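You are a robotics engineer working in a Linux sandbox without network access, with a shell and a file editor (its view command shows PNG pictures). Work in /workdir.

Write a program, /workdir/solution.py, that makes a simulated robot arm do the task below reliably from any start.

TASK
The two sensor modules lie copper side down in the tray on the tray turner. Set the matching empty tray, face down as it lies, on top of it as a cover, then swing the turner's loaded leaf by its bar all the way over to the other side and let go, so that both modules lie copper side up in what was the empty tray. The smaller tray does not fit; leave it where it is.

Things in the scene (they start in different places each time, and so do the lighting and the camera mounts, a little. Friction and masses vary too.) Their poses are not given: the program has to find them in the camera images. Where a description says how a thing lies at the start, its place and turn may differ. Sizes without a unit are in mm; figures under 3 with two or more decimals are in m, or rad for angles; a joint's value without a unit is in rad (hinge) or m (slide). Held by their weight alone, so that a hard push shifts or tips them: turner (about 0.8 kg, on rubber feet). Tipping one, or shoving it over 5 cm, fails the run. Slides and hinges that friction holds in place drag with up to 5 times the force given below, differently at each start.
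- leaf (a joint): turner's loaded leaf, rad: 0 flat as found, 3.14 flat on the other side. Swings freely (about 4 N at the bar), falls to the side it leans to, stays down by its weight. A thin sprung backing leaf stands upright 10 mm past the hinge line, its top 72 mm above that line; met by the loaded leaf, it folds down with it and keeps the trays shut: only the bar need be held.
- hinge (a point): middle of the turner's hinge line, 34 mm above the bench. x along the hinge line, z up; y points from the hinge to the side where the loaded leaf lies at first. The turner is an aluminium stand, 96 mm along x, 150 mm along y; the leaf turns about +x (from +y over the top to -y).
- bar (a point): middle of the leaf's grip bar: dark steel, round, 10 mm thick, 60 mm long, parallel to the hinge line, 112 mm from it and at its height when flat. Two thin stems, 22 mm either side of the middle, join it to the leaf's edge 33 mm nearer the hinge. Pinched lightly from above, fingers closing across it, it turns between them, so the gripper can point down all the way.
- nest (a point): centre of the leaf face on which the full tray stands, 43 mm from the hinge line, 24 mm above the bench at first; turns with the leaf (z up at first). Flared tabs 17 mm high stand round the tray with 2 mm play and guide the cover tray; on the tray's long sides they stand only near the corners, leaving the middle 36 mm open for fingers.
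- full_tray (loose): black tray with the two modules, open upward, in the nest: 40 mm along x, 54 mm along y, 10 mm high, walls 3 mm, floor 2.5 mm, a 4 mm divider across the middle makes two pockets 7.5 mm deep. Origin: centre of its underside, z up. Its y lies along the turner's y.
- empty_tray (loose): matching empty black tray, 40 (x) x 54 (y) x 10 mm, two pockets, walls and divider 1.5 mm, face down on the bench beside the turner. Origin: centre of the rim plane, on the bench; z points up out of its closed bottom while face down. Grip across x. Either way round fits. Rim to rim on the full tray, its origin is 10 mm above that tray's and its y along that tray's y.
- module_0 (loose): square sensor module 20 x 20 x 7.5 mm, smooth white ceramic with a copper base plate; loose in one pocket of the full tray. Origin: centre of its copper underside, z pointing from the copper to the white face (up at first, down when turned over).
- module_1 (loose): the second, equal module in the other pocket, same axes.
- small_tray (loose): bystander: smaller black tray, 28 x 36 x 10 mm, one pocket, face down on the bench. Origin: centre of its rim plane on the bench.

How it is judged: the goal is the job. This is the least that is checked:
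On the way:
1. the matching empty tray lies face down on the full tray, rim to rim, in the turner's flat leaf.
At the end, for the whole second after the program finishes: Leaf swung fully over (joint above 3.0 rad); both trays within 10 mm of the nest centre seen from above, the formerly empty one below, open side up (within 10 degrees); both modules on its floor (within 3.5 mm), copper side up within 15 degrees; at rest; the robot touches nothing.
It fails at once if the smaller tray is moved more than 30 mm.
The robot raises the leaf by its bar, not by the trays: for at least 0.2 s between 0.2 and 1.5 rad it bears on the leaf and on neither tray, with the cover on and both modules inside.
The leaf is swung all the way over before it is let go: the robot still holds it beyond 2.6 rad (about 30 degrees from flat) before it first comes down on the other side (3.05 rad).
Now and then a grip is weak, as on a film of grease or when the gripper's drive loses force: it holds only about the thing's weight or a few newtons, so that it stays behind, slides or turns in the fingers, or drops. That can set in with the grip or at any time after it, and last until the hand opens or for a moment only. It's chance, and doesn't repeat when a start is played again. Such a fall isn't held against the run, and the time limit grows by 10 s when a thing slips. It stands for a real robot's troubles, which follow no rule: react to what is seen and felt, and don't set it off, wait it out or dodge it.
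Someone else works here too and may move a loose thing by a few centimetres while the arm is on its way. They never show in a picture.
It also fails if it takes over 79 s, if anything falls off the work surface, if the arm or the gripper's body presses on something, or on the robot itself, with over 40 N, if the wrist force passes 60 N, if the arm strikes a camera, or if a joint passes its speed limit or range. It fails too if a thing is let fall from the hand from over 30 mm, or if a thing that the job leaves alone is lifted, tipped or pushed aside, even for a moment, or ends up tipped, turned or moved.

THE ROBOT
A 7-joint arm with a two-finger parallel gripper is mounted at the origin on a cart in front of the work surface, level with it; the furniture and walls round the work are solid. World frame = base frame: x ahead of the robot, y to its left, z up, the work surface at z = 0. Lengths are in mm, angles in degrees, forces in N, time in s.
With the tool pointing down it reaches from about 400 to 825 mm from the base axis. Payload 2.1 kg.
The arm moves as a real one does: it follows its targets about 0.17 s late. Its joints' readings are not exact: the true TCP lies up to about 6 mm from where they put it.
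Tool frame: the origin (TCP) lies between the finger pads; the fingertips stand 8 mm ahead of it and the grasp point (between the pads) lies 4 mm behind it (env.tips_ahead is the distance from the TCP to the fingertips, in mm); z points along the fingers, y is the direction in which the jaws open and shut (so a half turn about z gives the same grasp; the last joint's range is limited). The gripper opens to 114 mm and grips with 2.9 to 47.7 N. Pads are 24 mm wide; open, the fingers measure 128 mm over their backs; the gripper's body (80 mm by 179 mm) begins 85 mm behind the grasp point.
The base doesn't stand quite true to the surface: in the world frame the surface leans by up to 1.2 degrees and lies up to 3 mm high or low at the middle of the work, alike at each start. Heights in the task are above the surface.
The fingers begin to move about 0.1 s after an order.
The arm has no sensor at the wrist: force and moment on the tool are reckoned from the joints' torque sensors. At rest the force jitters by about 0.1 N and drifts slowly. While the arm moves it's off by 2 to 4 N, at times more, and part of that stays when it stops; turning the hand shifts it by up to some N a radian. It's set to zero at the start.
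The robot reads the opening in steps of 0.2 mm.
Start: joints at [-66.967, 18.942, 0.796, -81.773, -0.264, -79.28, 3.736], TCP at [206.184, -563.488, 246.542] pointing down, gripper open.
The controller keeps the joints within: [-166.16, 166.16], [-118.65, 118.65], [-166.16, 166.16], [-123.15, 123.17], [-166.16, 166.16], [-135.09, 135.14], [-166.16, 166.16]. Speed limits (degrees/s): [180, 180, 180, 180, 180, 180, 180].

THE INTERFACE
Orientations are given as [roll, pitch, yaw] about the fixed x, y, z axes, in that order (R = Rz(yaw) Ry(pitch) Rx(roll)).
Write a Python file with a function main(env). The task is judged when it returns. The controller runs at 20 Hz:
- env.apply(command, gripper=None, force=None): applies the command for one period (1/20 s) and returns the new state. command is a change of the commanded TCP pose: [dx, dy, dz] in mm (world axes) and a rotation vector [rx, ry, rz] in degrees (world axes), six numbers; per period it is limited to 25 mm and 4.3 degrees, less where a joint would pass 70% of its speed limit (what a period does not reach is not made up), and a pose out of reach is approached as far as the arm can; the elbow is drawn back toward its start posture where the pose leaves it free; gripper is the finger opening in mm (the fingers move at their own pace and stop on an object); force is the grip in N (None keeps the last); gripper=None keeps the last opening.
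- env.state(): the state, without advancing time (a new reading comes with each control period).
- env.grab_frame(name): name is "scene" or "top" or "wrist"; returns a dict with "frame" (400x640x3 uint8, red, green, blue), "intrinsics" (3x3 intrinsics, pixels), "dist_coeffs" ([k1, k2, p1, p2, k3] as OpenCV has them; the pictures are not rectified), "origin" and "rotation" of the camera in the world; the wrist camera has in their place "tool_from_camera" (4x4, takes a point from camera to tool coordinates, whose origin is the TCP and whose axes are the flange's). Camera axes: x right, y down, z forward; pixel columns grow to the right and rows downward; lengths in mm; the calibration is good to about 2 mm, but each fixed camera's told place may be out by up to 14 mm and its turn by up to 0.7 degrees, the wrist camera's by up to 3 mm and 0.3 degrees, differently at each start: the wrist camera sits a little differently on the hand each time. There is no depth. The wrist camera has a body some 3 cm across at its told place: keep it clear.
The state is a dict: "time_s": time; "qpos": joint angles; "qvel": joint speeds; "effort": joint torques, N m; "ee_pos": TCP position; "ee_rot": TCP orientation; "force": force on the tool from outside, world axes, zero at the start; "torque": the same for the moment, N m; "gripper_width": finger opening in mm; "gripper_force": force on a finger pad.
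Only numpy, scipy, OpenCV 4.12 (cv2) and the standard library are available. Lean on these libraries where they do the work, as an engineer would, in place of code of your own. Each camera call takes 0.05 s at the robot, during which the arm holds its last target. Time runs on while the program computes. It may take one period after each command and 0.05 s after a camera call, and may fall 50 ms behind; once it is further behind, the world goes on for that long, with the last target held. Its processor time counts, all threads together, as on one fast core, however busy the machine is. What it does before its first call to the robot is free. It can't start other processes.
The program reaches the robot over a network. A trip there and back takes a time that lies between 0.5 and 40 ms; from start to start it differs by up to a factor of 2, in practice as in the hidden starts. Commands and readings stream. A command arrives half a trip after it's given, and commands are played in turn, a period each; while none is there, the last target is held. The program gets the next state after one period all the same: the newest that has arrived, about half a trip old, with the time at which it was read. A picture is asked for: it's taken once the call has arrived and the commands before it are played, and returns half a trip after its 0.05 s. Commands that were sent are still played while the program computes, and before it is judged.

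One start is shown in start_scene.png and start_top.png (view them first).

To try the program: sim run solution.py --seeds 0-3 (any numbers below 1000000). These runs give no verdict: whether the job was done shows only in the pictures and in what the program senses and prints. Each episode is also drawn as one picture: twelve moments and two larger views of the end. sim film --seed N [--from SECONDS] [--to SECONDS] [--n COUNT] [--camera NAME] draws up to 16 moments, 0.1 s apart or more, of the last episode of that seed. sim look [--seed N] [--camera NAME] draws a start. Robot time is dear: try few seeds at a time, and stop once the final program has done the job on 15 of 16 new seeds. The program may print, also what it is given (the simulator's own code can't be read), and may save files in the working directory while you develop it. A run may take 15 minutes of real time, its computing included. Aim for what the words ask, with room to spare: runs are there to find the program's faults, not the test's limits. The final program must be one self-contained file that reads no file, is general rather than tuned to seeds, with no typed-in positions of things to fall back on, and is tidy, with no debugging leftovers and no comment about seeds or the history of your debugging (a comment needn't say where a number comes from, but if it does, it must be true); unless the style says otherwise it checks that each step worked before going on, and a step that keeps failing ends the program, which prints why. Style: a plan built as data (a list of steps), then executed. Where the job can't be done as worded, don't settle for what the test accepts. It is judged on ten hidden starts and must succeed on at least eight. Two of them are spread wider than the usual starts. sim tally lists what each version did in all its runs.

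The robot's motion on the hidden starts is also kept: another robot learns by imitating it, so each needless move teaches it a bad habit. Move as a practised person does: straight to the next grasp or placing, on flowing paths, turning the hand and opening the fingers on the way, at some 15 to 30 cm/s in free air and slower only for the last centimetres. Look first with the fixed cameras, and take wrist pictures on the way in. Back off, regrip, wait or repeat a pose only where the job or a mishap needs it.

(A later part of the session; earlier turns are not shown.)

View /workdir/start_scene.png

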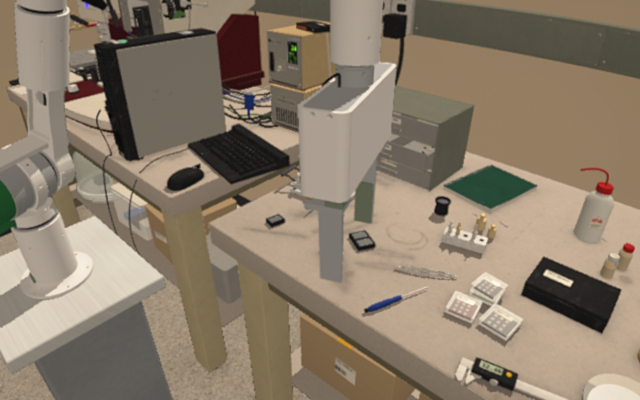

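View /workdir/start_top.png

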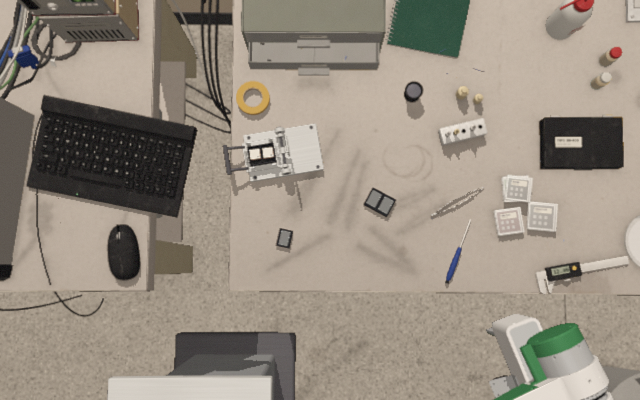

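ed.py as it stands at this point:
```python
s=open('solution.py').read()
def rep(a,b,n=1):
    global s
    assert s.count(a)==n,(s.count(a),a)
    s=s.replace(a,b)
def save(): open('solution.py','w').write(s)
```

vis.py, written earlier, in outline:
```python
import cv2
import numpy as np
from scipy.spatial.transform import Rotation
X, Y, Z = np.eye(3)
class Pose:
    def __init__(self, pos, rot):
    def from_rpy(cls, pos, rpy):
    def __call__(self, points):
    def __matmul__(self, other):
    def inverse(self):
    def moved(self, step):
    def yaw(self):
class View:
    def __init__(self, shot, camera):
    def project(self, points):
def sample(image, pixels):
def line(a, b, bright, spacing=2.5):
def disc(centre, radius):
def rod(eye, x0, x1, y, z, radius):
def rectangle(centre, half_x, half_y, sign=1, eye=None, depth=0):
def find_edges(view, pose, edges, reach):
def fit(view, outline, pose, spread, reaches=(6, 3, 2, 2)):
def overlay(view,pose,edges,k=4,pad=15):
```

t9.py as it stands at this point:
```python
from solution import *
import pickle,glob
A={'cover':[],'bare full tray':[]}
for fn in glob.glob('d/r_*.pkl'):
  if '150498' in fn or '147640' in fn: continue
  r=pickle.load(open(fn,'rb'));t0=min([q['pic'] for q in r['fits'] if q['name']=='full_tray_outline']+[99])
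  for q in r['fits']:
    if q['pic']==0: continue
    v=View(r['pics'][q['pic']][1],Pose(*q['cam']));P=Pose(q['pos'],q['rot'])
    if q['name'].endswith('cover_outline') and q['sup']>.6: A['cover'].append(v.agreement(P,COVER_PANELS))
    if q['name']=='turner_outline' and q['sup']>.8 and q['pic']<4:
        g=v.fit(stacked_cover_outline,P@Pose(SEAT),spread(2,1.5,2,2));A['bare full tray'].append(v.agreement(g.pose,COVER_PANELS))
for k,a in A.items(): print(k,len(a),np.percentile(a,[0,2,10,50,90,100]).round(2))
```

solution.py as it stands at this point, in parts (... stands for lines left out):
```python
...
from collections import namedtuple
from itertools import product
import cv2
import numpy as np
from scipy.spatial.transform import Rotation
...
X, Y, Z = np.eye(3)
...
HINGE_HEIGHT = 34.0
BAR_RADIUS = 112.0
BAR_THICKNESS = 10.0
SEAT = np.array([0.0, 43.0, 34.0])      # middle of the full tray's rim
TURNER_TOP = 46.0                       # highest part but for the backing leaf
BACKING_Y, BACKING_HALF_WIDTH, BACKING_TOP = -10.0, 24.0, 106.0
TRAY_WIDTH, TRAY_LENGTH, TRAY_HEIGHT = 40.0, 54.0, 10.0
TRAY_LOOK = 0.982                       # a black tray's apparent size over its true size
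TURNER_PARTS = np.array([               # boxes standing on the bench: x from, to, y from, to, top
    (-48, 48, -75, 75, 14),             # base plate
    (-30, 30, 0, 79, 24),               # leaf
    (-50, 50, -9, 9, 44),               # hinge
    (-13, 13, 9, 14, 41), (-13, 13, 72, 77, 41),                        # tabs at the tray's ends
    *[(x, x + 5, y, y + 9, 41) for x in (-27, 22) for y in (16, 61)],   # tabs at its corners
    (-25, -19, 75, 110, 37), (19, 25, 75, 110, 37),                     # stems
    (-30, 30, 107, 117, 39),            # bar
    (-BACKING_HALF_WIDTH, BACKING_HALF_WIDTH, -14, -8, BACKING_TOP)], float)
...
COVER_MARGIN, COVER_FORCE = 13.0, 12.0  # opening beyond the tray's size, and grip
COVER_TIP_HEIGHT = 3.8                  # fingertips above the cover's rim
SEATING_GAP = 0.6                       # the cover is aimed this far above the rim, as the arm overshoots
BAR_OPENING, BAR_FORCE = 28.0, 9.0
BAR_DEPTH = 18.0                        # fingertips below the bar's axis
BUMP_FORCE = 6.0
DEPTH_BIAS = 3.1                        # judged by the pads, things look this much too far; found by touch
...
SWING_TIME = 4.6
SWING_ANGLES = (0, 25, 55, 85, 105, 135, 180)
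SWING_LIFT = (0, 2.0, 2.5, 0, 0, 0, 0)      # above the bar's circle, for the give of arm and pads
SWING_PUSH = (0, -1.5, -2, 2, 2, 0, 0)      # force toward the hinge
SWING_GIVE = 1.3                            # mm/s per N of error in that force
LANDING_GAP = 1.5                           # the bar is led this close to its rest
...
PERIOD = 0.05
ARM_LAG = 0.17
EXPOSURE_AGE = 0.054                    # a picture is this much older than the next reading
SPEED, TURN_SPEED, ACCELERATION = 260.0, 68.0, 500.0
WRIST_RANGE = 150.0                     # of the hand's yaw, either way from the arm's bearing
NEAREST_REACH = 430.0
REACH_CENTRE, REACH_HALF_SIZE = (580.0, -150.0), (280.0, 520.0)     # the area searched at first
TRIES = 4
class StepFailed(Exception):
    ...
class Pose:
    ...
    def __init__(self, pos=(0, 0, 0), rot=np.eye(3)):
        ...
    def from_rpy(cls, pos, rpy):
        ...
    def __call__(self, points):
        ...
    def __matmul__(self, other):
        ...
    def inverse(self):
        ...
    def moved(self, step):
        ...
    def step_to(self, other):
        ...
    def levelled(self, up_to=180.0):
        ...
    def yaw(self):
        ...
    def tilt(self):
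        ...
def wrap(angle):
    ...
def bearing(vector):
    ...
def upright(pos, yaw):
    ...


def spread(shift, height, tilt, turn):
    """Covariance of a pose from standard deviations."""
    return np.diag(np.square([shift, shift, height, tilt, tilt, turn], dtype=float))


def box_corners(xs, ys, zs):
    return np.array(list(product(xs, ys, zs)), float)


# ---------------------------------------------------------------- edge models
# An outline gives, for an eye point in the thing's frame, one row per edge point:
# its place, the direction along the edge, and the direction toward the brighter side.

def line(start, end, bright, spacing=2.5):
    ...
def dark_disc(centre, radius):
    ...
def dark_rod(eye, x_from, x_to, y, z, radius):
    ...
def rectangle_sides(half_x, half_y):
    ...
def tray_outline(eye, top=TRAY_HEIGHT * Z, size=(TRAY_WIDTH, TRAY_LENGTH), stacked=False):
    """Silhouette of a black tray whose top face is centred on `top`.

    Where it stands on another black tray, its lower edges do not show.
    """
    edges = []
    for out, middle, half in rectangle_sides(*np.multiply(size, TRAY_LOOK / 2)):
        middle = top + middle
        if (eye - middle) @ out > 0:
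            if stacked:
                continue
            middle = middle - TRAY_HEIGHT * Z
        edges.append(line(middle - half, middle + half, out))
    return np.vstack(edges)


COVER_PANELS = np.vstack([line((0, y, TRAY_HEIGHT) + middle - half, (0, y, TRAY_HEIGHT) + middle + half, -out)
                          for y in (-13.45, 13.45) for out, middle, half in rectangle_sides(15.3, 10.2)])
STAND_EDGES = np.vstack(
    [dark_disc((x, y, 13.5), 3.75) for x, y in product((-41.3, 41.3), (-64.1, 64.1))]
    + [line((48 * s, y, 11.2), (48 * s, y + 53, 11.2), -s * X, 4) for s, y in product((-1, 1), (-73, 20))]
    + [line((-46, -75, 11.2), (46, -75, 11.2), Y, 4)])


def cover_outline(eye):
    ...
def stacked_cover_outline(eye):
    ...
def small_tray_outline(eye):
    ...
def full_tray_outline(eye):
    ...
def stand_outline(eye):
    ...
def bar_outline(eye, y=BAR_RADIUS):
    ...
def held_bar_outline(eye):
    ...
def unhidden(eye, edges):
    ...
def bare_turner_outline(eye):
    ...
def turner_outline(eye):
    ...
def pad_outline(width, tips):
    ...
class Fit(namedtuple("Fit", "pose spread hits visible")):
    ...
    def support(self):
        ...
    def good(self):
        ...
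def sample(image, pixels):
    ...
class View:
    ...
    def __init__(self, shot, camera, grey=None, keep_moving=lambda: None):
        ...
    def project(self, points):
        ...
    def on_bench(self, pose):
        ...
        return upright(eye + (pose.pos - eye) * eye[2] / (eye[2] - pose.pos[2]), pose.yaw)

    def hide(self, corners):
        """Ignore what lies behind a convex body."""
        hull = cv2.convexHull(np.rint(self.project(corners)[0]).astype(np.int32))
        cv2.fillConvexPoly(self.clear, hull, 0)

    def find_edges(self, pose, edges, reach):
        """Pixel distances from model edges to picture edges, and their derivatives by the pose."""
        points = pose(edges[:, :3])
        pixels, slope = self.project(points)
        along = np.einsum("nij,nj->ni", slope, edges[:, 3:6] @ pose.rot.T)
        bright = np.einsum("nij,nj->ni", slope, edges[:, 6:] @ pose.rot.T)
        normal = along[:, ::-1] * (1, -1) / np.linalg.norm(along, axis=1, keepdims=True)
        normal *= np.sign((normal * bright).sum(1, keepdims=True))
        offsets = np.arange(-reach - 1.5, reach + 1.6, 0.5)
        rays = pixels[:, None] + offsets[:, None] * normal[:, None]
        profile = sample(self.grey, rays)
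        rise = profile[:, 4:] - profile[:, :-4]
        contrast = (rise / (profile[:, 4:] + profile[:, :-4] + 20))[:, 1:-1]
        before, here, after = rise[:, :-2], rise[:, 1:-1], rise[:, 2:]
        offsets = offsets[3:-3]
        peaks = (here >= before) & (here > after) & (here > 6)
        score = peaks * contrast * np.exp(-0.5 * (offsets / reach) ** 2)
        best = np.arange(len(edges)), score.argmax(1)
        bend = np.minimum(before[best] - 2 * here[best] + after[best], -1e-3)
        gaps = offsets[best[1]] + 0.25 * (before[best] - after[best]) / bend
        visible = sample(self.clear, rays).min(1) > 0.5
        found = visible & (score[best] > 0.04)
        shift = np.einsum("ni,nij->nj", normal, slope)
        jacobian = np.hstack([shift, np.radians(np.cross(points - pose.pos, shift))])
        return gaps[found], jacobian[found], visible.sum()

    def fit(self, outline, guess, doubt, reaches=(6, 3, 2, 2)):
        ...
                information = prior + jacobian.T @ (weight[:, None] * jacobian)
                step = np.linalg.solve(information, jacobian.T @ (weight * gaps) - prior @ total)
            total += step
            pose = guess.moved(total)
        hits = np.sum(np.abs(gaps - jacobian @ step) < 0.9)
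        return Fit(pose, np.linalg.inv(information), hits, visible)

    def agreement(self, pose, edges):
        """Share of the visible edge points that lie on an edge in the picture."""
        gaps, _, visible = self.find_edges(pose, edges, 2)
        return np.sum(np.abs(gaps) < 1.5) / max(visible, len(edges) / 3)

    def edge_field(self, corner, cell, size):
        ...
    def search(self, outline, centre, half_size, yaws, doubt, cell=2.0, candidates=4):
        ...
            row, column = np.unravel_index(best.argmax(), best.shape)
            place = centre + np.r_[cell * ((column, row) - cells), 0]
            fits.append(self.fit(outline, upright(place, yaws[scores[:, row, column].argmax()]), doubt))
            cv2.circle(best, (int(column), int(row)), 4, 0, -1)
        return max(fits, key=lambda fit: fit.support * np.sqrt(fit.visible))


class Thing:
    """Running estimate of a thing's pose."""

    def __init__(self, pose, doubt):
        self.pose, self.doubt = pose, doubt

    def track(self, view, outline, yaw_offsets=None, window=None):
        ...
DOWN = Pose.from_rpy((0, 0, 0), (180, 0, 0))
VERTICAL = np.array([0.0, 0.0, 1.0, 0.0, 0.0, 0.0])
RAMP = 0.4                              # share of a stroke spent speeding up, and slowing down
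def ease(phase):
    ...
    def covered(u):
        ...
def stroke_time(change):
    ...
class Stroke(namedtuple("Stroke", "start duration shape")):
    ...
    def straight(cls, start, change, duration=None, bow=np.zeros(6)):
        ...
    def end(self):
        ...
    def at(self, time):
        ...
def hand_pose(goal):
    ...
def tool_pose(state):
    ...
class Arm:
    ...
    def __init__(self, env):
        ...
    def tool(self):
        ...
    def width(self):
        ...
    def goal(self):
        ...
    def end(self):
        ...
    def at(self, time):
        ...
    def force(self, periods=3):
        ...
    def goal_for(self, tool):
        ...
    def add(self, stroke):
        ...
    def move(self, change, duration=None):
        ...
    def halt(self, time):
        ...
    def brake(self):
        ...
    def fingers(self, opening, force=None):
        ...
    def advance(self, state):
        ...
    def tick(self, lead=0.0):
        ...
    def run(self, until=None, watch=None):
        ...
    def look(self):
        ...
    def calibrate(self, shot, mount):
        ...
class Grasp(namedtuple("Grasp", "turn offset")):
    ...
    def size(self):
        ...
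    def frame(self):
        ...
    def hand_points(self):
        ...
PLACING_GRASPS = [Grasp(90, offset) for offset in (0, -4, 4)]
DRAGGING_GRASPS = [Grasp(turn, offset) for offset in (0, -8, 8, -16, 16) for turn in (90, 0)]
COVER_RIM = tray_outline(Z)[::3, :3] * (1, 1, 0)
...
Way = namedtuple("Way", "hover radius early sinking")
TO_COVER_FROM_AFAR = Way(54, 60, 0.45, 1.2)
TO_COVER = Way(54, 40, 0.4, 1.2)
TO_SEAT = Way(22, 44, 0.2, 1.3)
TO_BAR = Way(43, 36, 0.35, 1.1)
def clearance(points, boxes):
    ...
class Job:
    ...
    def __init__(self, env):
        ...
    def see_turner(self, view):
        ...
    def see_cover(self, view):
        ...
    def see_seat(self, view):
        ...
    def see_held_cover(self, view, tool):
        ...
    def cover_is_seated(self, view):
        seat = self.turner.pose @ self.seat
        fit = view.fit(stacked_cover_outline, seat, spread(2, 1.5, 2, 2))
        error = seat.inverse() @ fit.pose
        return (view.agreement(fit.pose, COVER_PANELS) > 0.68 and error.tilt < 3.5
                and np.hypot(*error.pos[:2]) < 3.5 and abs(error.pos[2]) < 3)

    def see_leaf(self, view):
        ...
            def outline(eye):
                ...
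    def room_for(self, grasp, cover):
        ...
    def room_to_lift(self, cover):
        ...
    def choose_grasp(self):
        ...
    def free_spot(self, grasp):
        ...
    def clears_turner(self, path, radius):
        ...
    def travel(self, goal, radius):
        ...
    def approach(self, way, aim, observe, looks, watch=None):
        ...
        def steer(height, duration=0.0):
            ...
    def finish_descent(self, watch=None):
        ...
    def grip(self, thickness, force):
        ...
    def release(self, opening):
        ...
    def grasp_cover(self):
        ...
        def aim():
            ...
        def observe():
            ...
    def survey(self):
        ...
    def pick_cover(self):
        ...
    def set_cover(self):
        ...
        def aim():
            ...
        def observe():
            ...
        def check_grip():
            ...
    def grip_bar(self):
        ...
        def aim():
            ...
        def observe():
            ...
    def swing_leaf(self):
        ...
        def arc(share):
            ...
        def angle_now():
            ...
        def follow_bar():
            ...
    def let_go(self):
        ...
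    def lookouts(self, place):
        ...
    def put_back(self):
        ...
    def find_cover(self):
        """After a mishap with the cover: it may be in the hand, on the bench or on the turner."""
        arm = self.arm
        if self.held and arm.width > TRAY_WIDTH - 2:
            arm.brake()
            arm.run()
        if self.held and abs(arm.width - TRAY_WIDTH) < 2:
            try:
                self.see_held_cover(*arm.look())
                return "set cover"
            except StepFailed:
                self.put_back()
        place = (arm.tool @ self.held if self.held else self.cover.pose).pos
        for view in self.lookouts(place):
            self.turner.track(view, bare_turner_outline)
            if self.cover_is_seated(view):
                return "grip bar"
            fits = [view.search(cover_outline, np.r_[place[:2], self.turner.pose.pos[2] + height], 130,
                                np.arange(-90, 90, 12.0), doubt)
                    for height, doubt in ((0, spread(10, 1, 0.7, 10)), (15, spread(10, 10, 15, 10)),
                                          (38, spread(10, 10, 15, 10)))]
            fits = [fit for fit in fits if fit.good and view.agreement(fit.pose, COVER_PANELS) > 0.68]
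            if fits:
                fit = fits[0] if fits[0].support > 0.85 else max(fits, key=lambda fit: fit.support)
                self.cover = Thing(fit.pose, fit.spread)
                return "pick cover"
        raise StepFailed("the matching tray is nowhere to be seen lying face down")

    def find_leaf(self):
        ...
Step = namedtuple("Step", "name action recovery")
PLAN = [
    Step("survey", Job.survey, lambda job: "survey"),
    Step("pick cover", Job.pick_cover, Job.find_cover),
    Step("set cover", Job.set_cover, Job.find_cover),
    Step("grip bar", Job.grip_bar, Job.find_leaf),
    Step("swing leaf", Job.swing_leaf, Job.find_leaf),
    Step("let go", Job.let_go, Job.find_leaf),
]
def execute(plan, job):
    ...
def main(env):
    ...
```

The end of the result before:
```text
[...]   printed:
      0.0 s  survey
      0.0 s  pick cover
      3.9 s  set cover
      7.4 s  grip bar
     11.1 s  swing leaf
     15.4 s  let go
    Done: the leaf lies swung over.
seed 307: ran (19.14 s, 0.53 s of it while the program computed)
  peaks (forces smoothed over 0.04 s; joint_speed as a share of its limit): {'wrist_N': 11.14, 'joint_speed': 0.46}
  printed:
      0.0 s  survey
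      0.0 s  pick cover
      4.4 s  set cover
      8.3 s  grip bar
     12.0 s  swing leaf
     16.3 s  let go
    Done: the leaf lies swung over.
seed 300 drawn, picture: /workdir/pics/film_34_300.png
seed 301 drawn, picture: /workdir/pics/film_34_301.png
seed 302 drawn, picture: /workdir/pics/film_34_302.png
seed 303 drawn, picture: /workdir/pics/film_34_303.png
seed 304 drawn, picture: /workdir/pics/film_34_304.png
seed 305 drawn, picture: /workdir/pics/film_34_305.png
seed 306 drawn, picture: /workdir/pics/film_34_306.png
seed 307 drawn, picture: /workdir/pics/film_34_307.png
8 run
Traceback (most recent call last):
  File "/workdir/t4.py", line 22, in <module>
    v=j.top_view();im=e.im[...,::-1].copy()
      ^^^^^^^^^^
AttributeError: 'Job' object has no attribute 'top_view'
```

```bash
cd /workdir; python3 - <<'E'
from ed import rep,save
rep("def find_edges(self, pose, edges, reach):","def find_edges(self, pose, edges, reach, least_contrast=0.04):")
rep("(score[best] > 0.04)","(score[best] > least_contrast)")
rep("def agreement(self, pose, edges):","def agreement(self, pose, edges, least_contrast=0.04):")
rep("self.find_edges(pose, edges, 2)","self.find_edges(pose, edges, 2, least_contrast)")
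save()
E
cat > t9.py <<'E'
from solution import *
import pickle,glob
L=COVER_PANELS[np.abs(COVER_PANELS[:,6])>.5]
A={'cover':[],'bare':[]}
for fn in glob.glob('d/r_*.pkl'):
  if '150498' in fn or '147640' in fn: continue
  r=pickle.load(open(fn,'rb'))
  for q in r['fits']:
    if q['pic']==0: continue
    v=View(r['pics'][q['pic']][1],Pose(*q['cam']));P=Pose(q['pos'],q['rot']);w=r['pics'][q['pic']][2]['gripper_width']
    m=lambda P:[v.agreement(P,e,c) for e in (COVER_PANELS,L) for c in (.04,.1,.14,.18)]
    if q['name'].endswith('cover_outline') and q['sup']>.6 and q['vis']>90: A['cover'].append(m(P))
    if q['name']=='turner_outline' and q['sup']>.7 and w>45:
        g=v.fit(stacked_cover_outline,P@Pose(SEAT),spread(2,1.5,2,2));A['bare'].append(m(g.pose))
np.set_printoptions(precision=2,suppress=True)
for k,a in A.items(): print(k,len(a));print(np.percentile(a,[0,2,10,50,90,100],axis=0))
E
python3 t9.py
```

```text
cover 186
[[0.78 0.67 0.61 0.44 0.79 0.5  0.5  0.5 ]
 [0.94 0.87 0.84 0.68 0.92 0.86 0.81 0.68]
 [1.   0.99 0.95 0.85 1.   1.   0.96 0.82]
 [1.   1.   1.   1.   1.   1.   1.   1.  ]
 [1.   1.   1.   1.   1.   1.   1.   1.  ]
 [1.   1.   1.   1.   1.   1.   1.   1.  ]]
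bare 50
[[0.   0.   0.   0.   0.   0.   0.   0.  ]
 [0.   0.   0.   0.   0.   0.   0.   0.  ]
 [0.   0.   0.   0.   0.   0.   0.   0.  ]
 [0.37 0.33 0.31 0.28 0.34 0.25 0.25 0.25]
 [0.67 0.63 0.59 0.53 0.7  0.6  0.5  0.5 ]
 [0.89 0.81 0.76 0.72 1.   0.96 0.92 0.75]]
```

```bash
cd /workdir; python3 - <<'E'
from ed import rep,save
rep("reach, least_contrast=0.04):","reach):")
rep("(score[best] > least_contrast)","(score[best] > 0.04)")
rep("edges, least_contrast=0.04):","edges):")
rep("edges, 2, least_contrast)","edges, 2)")
save()
E
cat > t9.py <<'E'
from solution import *
import pickle,glob
G=np.array([(x,s*y,10) for x in np.linspace(-13,13,9) for y in (7,11,16,20) for s in(-1,1)],float)
A={'cover':[],'bare':[]}
for fn in glob.glob('d/r_*.pkl'):
  if '150498' in fn or '147640' in fn: continue
  r=pickle.load(open(fn,'rb'))
  for q in r['fits']:
    if q['pic']==0: continue
    v=View(r['pics'][q['pic']][1],Pose(*q['cam']));P=Pose(q['pos'],q['rot']);w=r['pics'][q['pic']][2]['gripper_width']
    def m(P):
        uv=v.project(P(G))[0][None];g=sample(v.grey,uv)[sample(v.clear,uv)>.5]
        if len(g)<20: return None
        lo,hi=np.percentile(g,(12,88));return lo/hi,v.agreement(P,COVER_PANELS),np.linalg.norm(v.camera.pos-P.pos)
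    if q['name'].endswith('cover_outline') and q['sup']>.6 and q['vis']>90: A['cover'].append(m(P))
    if q['name']=='turner_outline' and q['sup']>.7 and w>45:
        g=v.fit(stacked_cover_outline,P@Pose(SEAT),spread(2,1.5,2,2));A['bare'].append(m(g.pose))
np.set_printoptions(precision=2,suppress=True)
for k,a in A.items():
    a=np.array([x for x in a if x]);print(k,len(a));print(np.percentile(a,[0,2,10,50,90,100],axis=0))
    print(a[np.argsort(a[:,0] if k=='cover' else -a[:,1])[:10]])
E
python3 t9.py
```

```text
cover 186
[[  0.35   0.78 190.02]
 [  0.42   0.94 192.82]
 [  0.45   1.   194.95]
 [  0.6    1.   221.88]
 [  0.95   1.   367.95]
 [  0.98   1.   521.64]]
[[  0.35   1.   214.62]
 [  0.38   0.99 216.59]
 [  0.41   1.   220.45]
 [  0.42   1.   195.52]
 [  0.42   1.   196.19]
 [  0.42   1.   195.52]
 [  0.42   0.97 195.53]
 [  0.42   0.97 196.17]
 [  0.43   1.   194.97]
 [  0.43   0.94 374.2 ]]
bare 48
[[  0.06   0.   170.39]
 [  0.08   0.   194.02]
 [  0.11   0.09 206.61]
 [  0.24   0.38 308.11]
 [  0.9    0.67 450.86]
 [  0.98   0.89 572.45]]
[[  0.28   0.89 328.39]
 [  0.22   0.81 419.98]
 [  0.28   0.72 205.9 ]
 [  0.17   0.69 367.75]
 [  0.34   0.68 241.69]
 [  0.34   0.67 329.78]
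 [  0.32   0.67 200.3 ]
 [  0.24   0.65 528.99]
 [  0.17   0.62 338.38]
 [  0.27   0.58 424.02]]
```

```bash
cd /workdir; python3 - <<'E'
from ed import rep,save
rep('''class Thing:''','''def shows_cover(view, pose):
    """Whether the picture has the cover's even grey panels there, not modules in black pockets."""
    pixels = view.project(pose(PANEL_POINTS))[0][None]
    greys = sample(view.grey, pixels)[sample(view.clear, pixels) > 0.5]
    if len(greys) < 20:
        return False
    dark, bright = np.percentile(greys, (12, 88))
    return dark > 0.31 * bright and view.agreement(pose, COVER_PANELS) > 0.73


class Thing:''')
rep("STAND_EDGES = np.vstack(","PANEL_POINTS = box_corners(np.linspace(-13, 13, 9), (-20, -16, -11, -7, 7, 11, 16, 20), [TRAY_HEIGHT])\nSTAND_EDGES = np.vstack(")
rep("view.agreement(fit.pose, COVER_PANELS) > 0.68","shows_cover(view, fit.pose)",2)
rep('''box_corners(xs, ys, zs):
''','''box_corners(xs, ys, zs):
    """All combinations of the coordinates: the corners of a box, or a grid."""
''')
save()
E
sim run solution.py --seeds 400-415 | grep -v -e 'survey' -e 'printed' -e 'drawn' | tr -s ' ' | awk '/^seed/{printf "\n"}{printf "%s |",$0}' | sed 's/peaks (forces[^)]*)//'; echo; sim tally | tail -5
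```

```text

seed 400: ran (19.19 s, 0.52 s of it while the program computed) | : {'wrist_N': 6.81, 'joint_speed': 0.47} | 0.0 s pick cover | 4.6 s set cover | 8.3 s grip bar | 12.0 s swing leaf | 16.3 s let go | Done: the leaf lies swung over. |
seed 401: ran (18.8 s, 0.49 s of it while the program computed) | : {'wrist_N': 8.15, 'joint_speed': 0.57}; upsets: ['empty_tray was moved 19 mm at 2.2 s'] | 0.0 s pick cover | 4.3 s set cover | 8.0 s grip bar | 11.7 s swing leaf | 16.0 s let go | Done: the leaf lies swung over. |
seed 402: ran (18.84 s, 0.56 s of it while the program computed) | : {'wrist_N': 8.57, 'joint_speed': 0.36}; upsets: ['empty_tray was moved 20 mm at 2.1 s'] | 0.0 s pick cover | 4.8 s set cover | 8.0 s grip bar | 11.7 s swing leaf | 16.0 s let go | Done: the leaf lies swung over. |
seed 403: ran (18.12 s, 0.53 s of it while the program computed) | : {'wrist_N': 8.2, 'joint_speed': 0.41}; upsets: ['empty_tray was moved 28 mm at 2.1 s'] | 0.0 s pick cover | 4.5 s set cover | 7.3 s grip bar | 11.0 s swing leaf | 15.3 s let go | Done: the leaf lies swung over. |
seed 404: ran (19.38 s, 0.53 s of it while the program computed) | : {'wrist_N': 7.81, 'joint_speed': 0.47}; upsets: ['empty_tray was moved 27 mm at 2.7 s'] | 0.0 s pick cover | 5.3 s set cover | 8.6 s grip bar | 12.2 s swing leaf | 16.6 s let go | Done: the leaf lies swung over. |
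seed 405: ran (18.78 s, 0.55 s of it while the program computed) | : {'wrist_N': 7.27, 'joint_speed': 0.45} | 0.0 s pick cover | 4.2 s set cover | 7.9 s grip bar | 11.6 s swing leaf | 16.0 s let go | Done: the leaf lies swung over. |
seed 406: ran (18.36 s, 0.49 s of it while the program computed) | : {'wrist_N': 9.64, 'joint_speed': 0.39} | 0.0 s pick cover | 4.1 s set cover | 7.6 s grip bar | 11.2 s swing leaf | 15.6 s let go | Done: the leaf lies swung over. |
seed 407: ran (18.53 s, 0.44 s of it while the program computed) | : {'wrist_N': 9.37, 'joint_speed': 0.49} | 0.0 s pick cover | 4.8 s set cover | 7.7 s grip bar | 11.4 s swing leaf | 15.7 s let go | Done: the leaf lies swung over. |
seed 408: ran (19.77 s, 0.51 s of it while the program computed) | : {'wrist_N': 9.97, 'joint_speed': 0.39}; upsets: ['empty_tray was moved 26 mm at 2.0 s'] | 0.0 s pick cover | 4.7 s set cover | 8.9 s grip bar | 12.6 s swing leaf | 17.0 s let go | Done: the leaf lies swung over. |
seed 409: ran (19.77 s, 0.5 s of it while the program computed) | : {'wrist_N': 6.99, 'joint_speed': 0.54} | 0.0 s pick cover | 5.6 s set cover | 8.9 s grip bar | 12.6 s swing leaf | 17.0 s let go | Done: the leaf lies swung over. |
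seed 410: ran (19.5 s, 0.48 s of it while the program computed) | : {'wrist_N': 8.03, 'joint_speed': 0.38} | 0.0 s pick cover | 5.7 s set cover | 8.7 s grip bar | 12.4 s swing leaf | 16.7 s let go | Done: the leaf lies swung over. |
seed 411: ran (18.41 s, 0.53 s of it while the program computed) | : {'wrist_N': 9.21, 'joint_speed': 0.6}; upsets: ['empty_tray was moved 29 mm at 2.1 s'] | 0.0 s pick cover | 4.2 s set cover | 7.5 s grip bar | 11.2 s swing leaf | 15.6 s let go | Done: the leaf lies swung over. |
seed 412: ran (18.31 s, 0.49 s of it while the program computed) | : {'wrist_N': 8.2, 'joint_speed': 0.51} | 0.0 s pick cover | 3.7 s set cover | 7.5 s grip bar | 11.2 s swing leaf | 15.5 s let go | Done: the leaf lies swung over. |
seed 413: ran (19.07 s, 0.52 s of it while the program computed) | : {'wrist_N': 8.62, 'joint_speed': 0.59}; upsets: ['empty_tray was moved 29 mm at 2.2 s'] | 0.0 s pick cover | 4.5 s set cover | 8.1 s grip bar | 11.8 s swing leaf | 16.2 s let go | Done: the leaf lies swung over. |
seed 414: ran (18.12 s, 0.49 s of it while the program computed) | : {'wrist_N': 9.62, 'joint_speed': 0.38} | 0.0 s pick cover | 3.9 s set cover | 7.3 s grip bar | 11.0 s swing leaf | 15.3 s let go | Done: the leaf lies swung over. |
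seed 415: ran (18.44 s, 0.43 s of it while the program computed) | : {'wrist_N': 8.34, 'joint_speed': 0.38} | 0.0 s pick cover | 3.9 s set cover | 7.6 s grip bar | 11.3 s swing leaf | 15.6 s let go | Done: the leaf lies swung over. |16 run |
version 12, dev.py: 1 runs, on seeds 13; peak wrist force 5 N, highest fall 0 mm, largest shift of a thing to be left alone 0 mm
version 13, dev.py: 1 runs, on seeds 9; peak wrist force 11 N, highest fall 36 mm, largest shift of a thing to be left alone 0 mm
version 14, dev.py: 1 runs, on seeds 13; peak wrist force 14 N, highest fall 2 mm, largest shift of a thing to be left alone 0 mm
version 15, solution.py: 8 runs, on seeds 300-307; peak wrist force 11 N, highest fall 0 mm, largest shift of a thing to be left alone 0 mm
version 16, solution.py as it stands: 16 runs, on seeds 400-415; peak wrist force 10 N, highest fall 0 mm, largest shift of a thing to be left alone 0 mm
```

```bash
cd /workdir; sim film --seed 408 --from 12.6 --to 17.4 --n 12 --camera wrist | awk '{print $2}' > d/p; python3 -c "
import cv2,glob,numpy as np
from vis import tile
m=tile([cv2.imread(sorted(glob.glob(f'pics/film_*_{s}.png'))[-1])[765:1045,0:480] for s in range(400,416)],4)
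cv2.imwrite('d/m.png',m);cv2.imwrite('d/a.png',cv2.resize(cv2.imread(open('d/p').read().strip()),None,fx=1.6,fy=1.6,interpolation=cv2.INTER_CUBIC))"
(cat solution.py; echo "FAULT=('cover',70)"; cat inject.py tail.py) > dev.py; sim run dev.py --seeds 403
(cat solution.py; cat <<'E'

_h = Job.see_held_cover; _n = [0]
def _h2(self, view, tool):
    _n[0] += 1
    if _n[0] <= 2: raise StepFailed('injected: tray twisted')
    _h(self, view, tool)
Job.see_held_cover = _h2
E
cat tail.py) > dev.py; sim run dev.py --seeds 407; sim tally
```

View /workdir/d/m.png

View /workdir/d/a.png

```text
seed 403: ran (21.04 s, 0.59 s of it while the program computed)
  peaks (forces smoothed over 0.04 s; joint_speed as a share of its limit): {'wrist_N': 8.73, 'joint_speed': 0.47}; upsets: ['empty_tray was moved 28 mm at 2.2 s']
  printed:
      0.0 s  survey
      0.0 s  pick cover
      4.6 s  set cover
    INJECT ('cover', 70) [-63.89  26.53  69.55]
      6.0 s  set cover failed: the tray slipped out of the fingers
       seated False [ 0.2  -3.09 -2.84] 2.0
       seated False [ 0.11 -2.13 -2.04] 1.2
      9.9 s  grip bar
       seated False [ 2.7   2.56 -1.64] 1.1
       seated False [-2.12  2.08  0.33] 1.4
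     13.9 s  swing leaf
     18.2 s  let go
       leaf -1 turner shift [ 2.27 -0.55 -0.4 ] -1.5
    Done: the leaf lies swung over.
    tag 146979 pad [ 2.33  0.58 -1.95]
seed 403 drawn, picture: /workdir/pics/film_51_403.png
1 run
seed 407: ran (27.86 s, 0.55 s of it while the program computed)
  peaks (forces smoothed over 0.04 s; joint_speed as a share of its limit): {'wrist_N': 9.05, 'joint_speed': 0.49}
  printed:
      0.0 s  survey
      0.0 s  pick cover
      5.0 s  set cover
      5.9 s  set cover failed: injected: tray twisted
       seated False [-2.29 -1.78 -1.12] 0.8
     12.4 s  pick cover
     14.2 s  set cover
     17.0 s  grip bar
     20.7 s  swing leaf
     25.0 s  let go
       leaf -1 turner shift [ 1.69  0.43 -0.83] -1.3
    Done: the leaf lies swung over.
    tag 142833 pad [ 2.92 -1.63 -2.92]
seed 407 drawn, picture: /workdir/pics/film_52_407.png
1 run
versions 1-6: 10 runs
version 7, dev.py: 4 runs, on seeds 2-5; peak wrist force 10 N, highest fall 0 mm, largest shift of a thing to be left alone 0 mm
version 8, dev.py: 6 runs, on seeds 6-9,120,167; peak wrist force 10 N, highest fall 0 mm, largest shift of a thing to be left alone 0 mm
version 9, dev.py: 1 runs, on seeds 10; peak wrist force 8 N, highest fall 0 mm, largest shift of a thing to be left alone 0 mm
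version 10, dev.py: 1 runs, on seeds 11; peak wrist force 7 N, highest fall 7 mm, largest shift of a thing to be left alone 0 mm
version 11, dev.py: 1 runs, on seeds 12; peak wrist force 8 N, highest fall 5 mm, largest shift of a thing to be left alone 0 mm
version 12, dev.py: 1 runs, on seeds 13; peak wrist force 5 N, highest fall 0 mm, largest shift of a thing to be left alone 0 mm
version 13, dev.py: 1 runs, on seeds 9; peak wrist force 11 N, highest fall 36 mm, largest shift of a thing to be left alone 0 mm
version 14, dev.py: 1 runs, on seeds 13; peak wrist force 14 N, highest fall 2 mm, largest shift of a thing to be left alone 0 mm
version 15, solution.py: 8 runs, on seeds 300-307; peak wrist force 11 N, highest fall 0 mm, largest shift of a thing to be left alone 0 mm
version 16, solution.py as it stands: 16 runs, on seeds 400-415; peak wrist force 10 N, highest fall 0 mm, largest shift of a thing to be left alone 0 mm
version 17, dev.py: 1 runs, on seeds 403; peak wrist force 9 N, highest fall 11 mm, largest shift of a thing to be left alone 0 mm
version 18, dev.py: 1 runs, on seeds 407; peak wrist force 9 N, highest fall 0 mm, largest shift of a thing to be left alone 0 mm
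```

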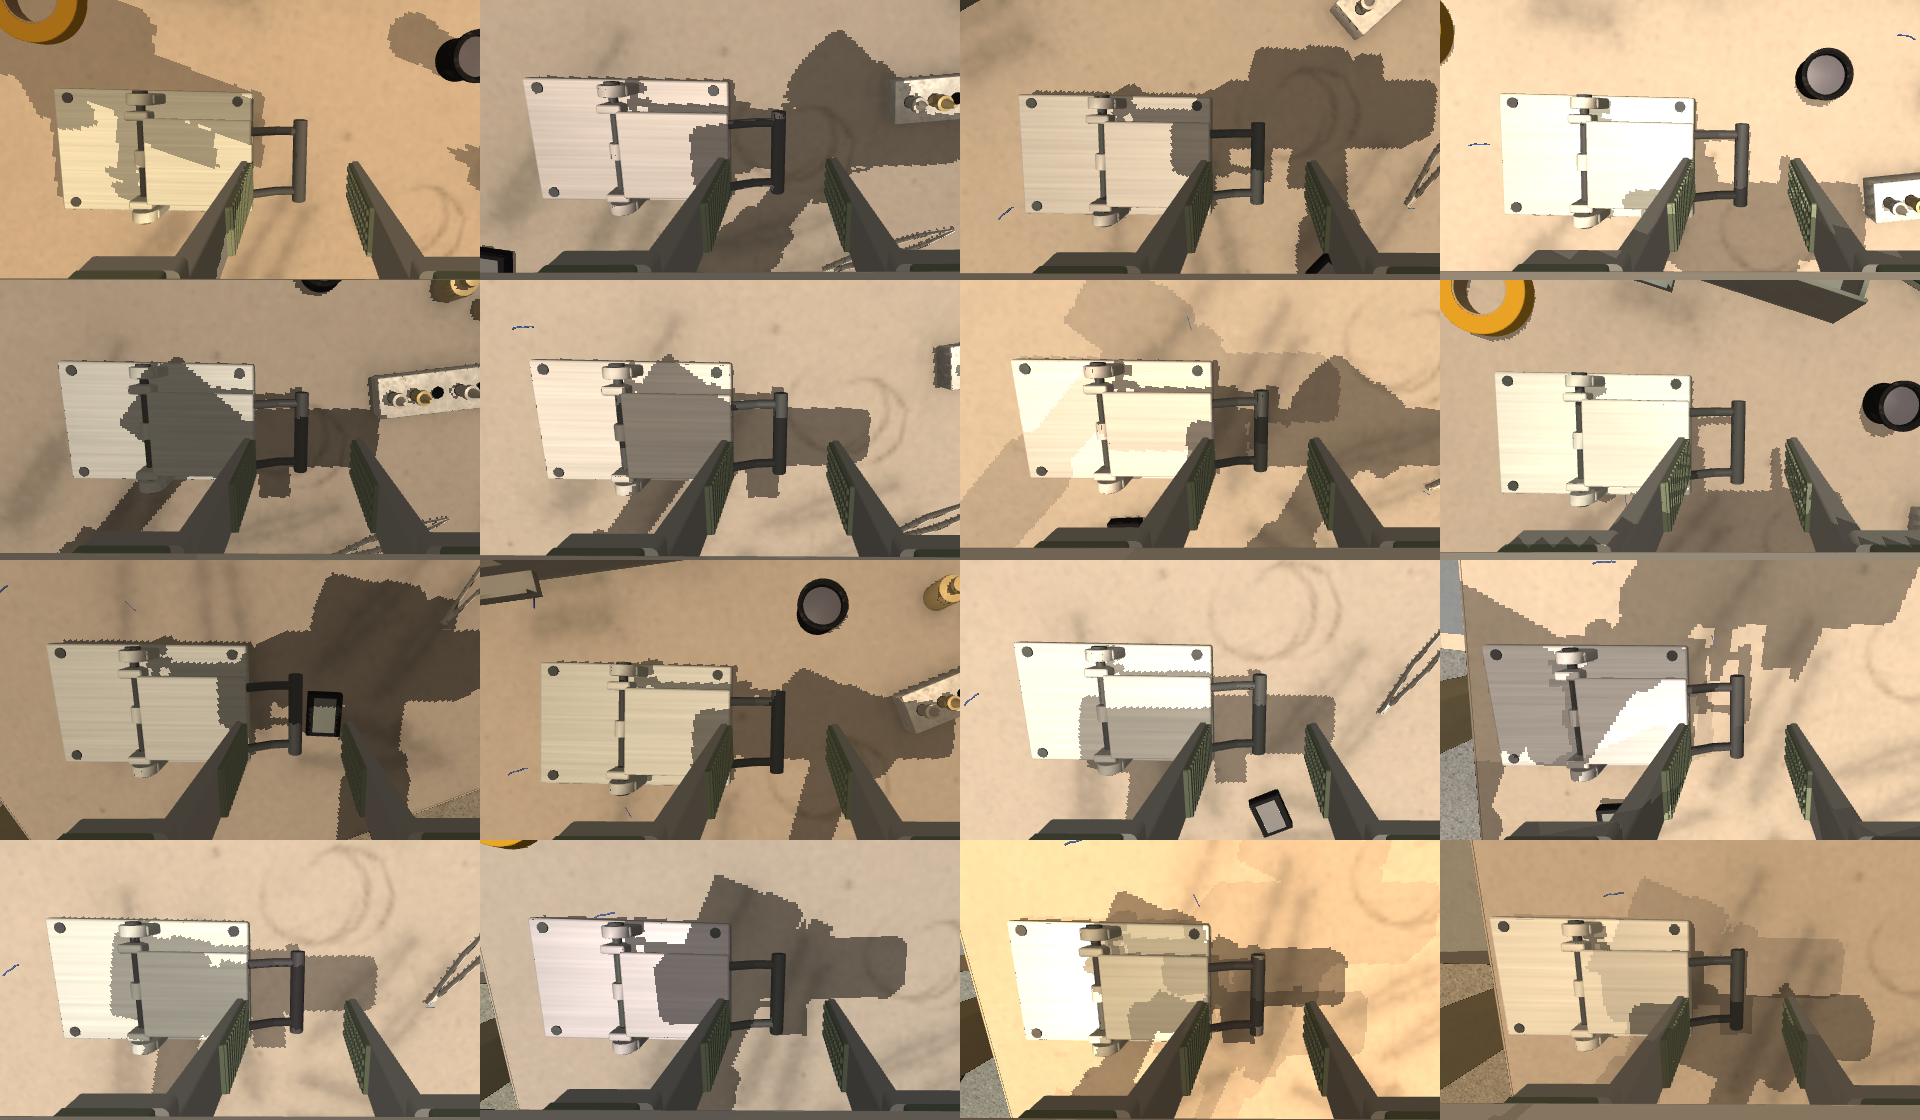

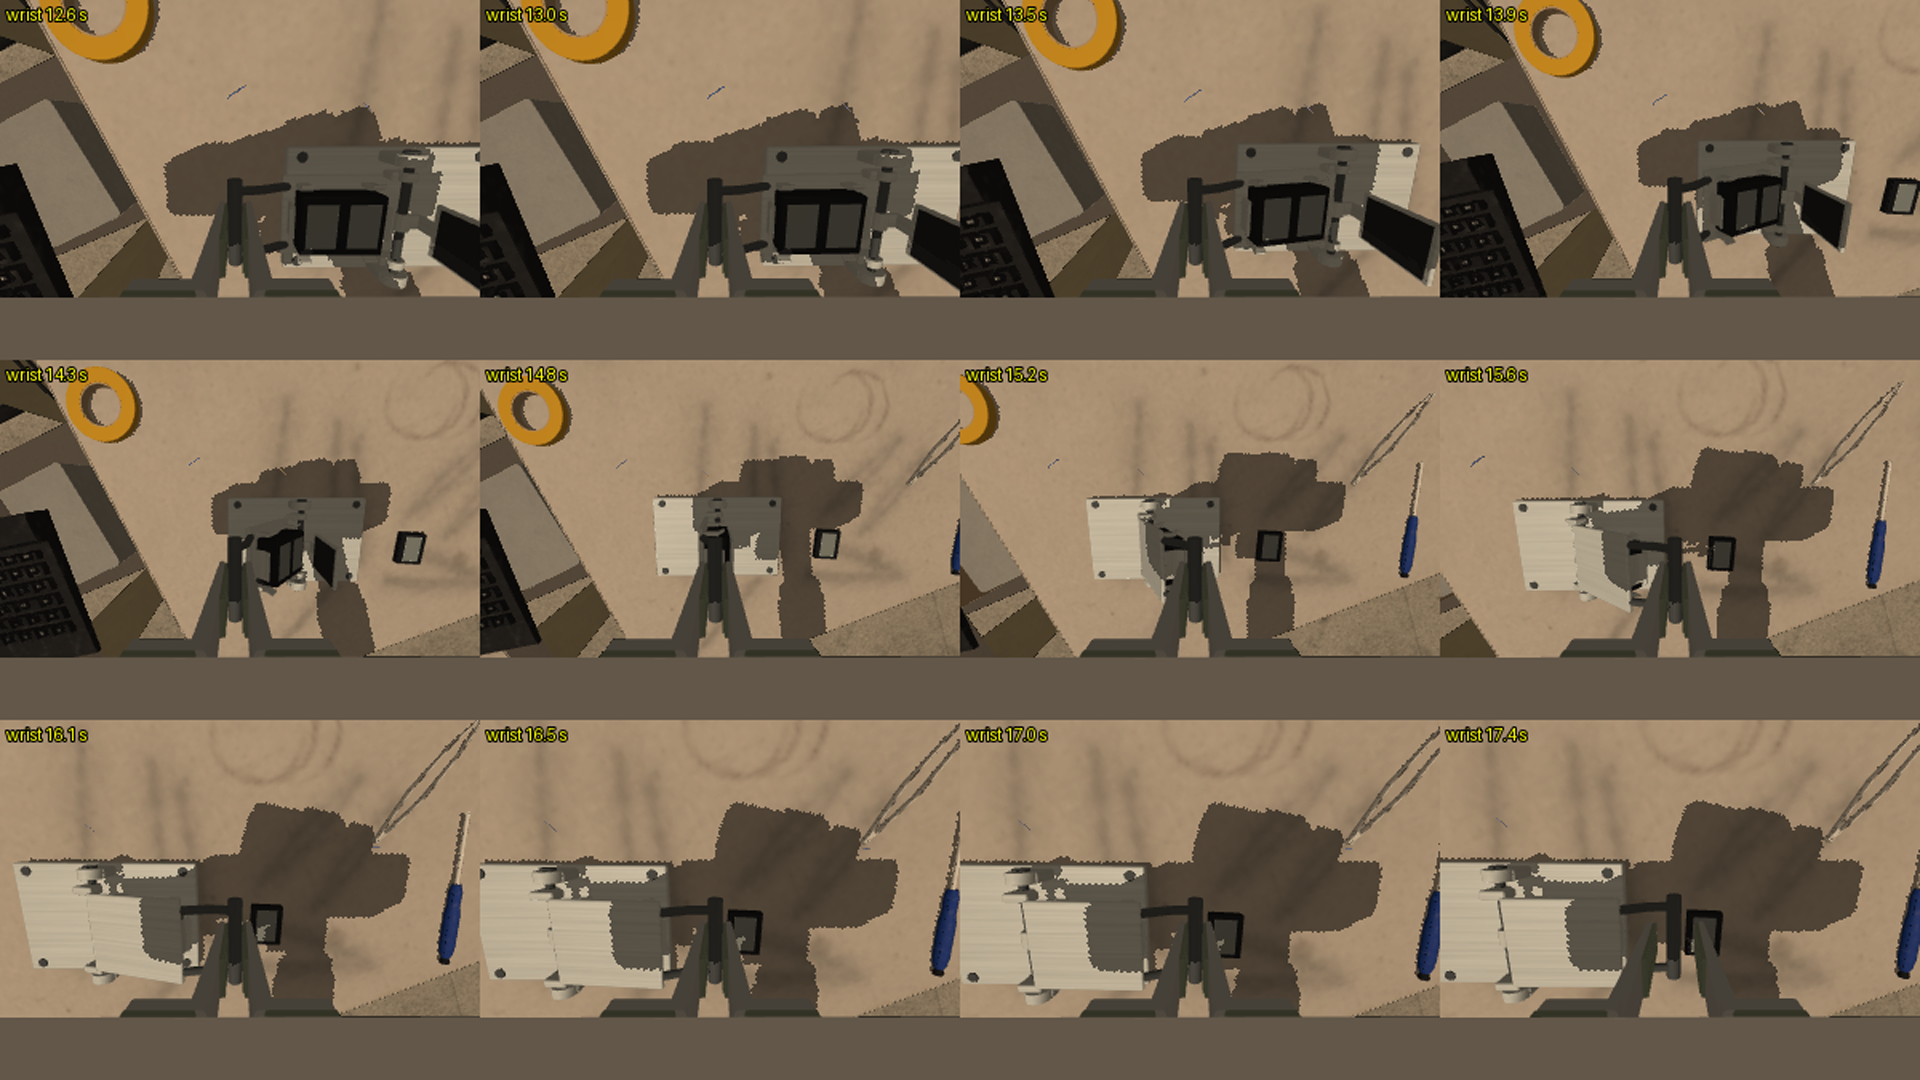

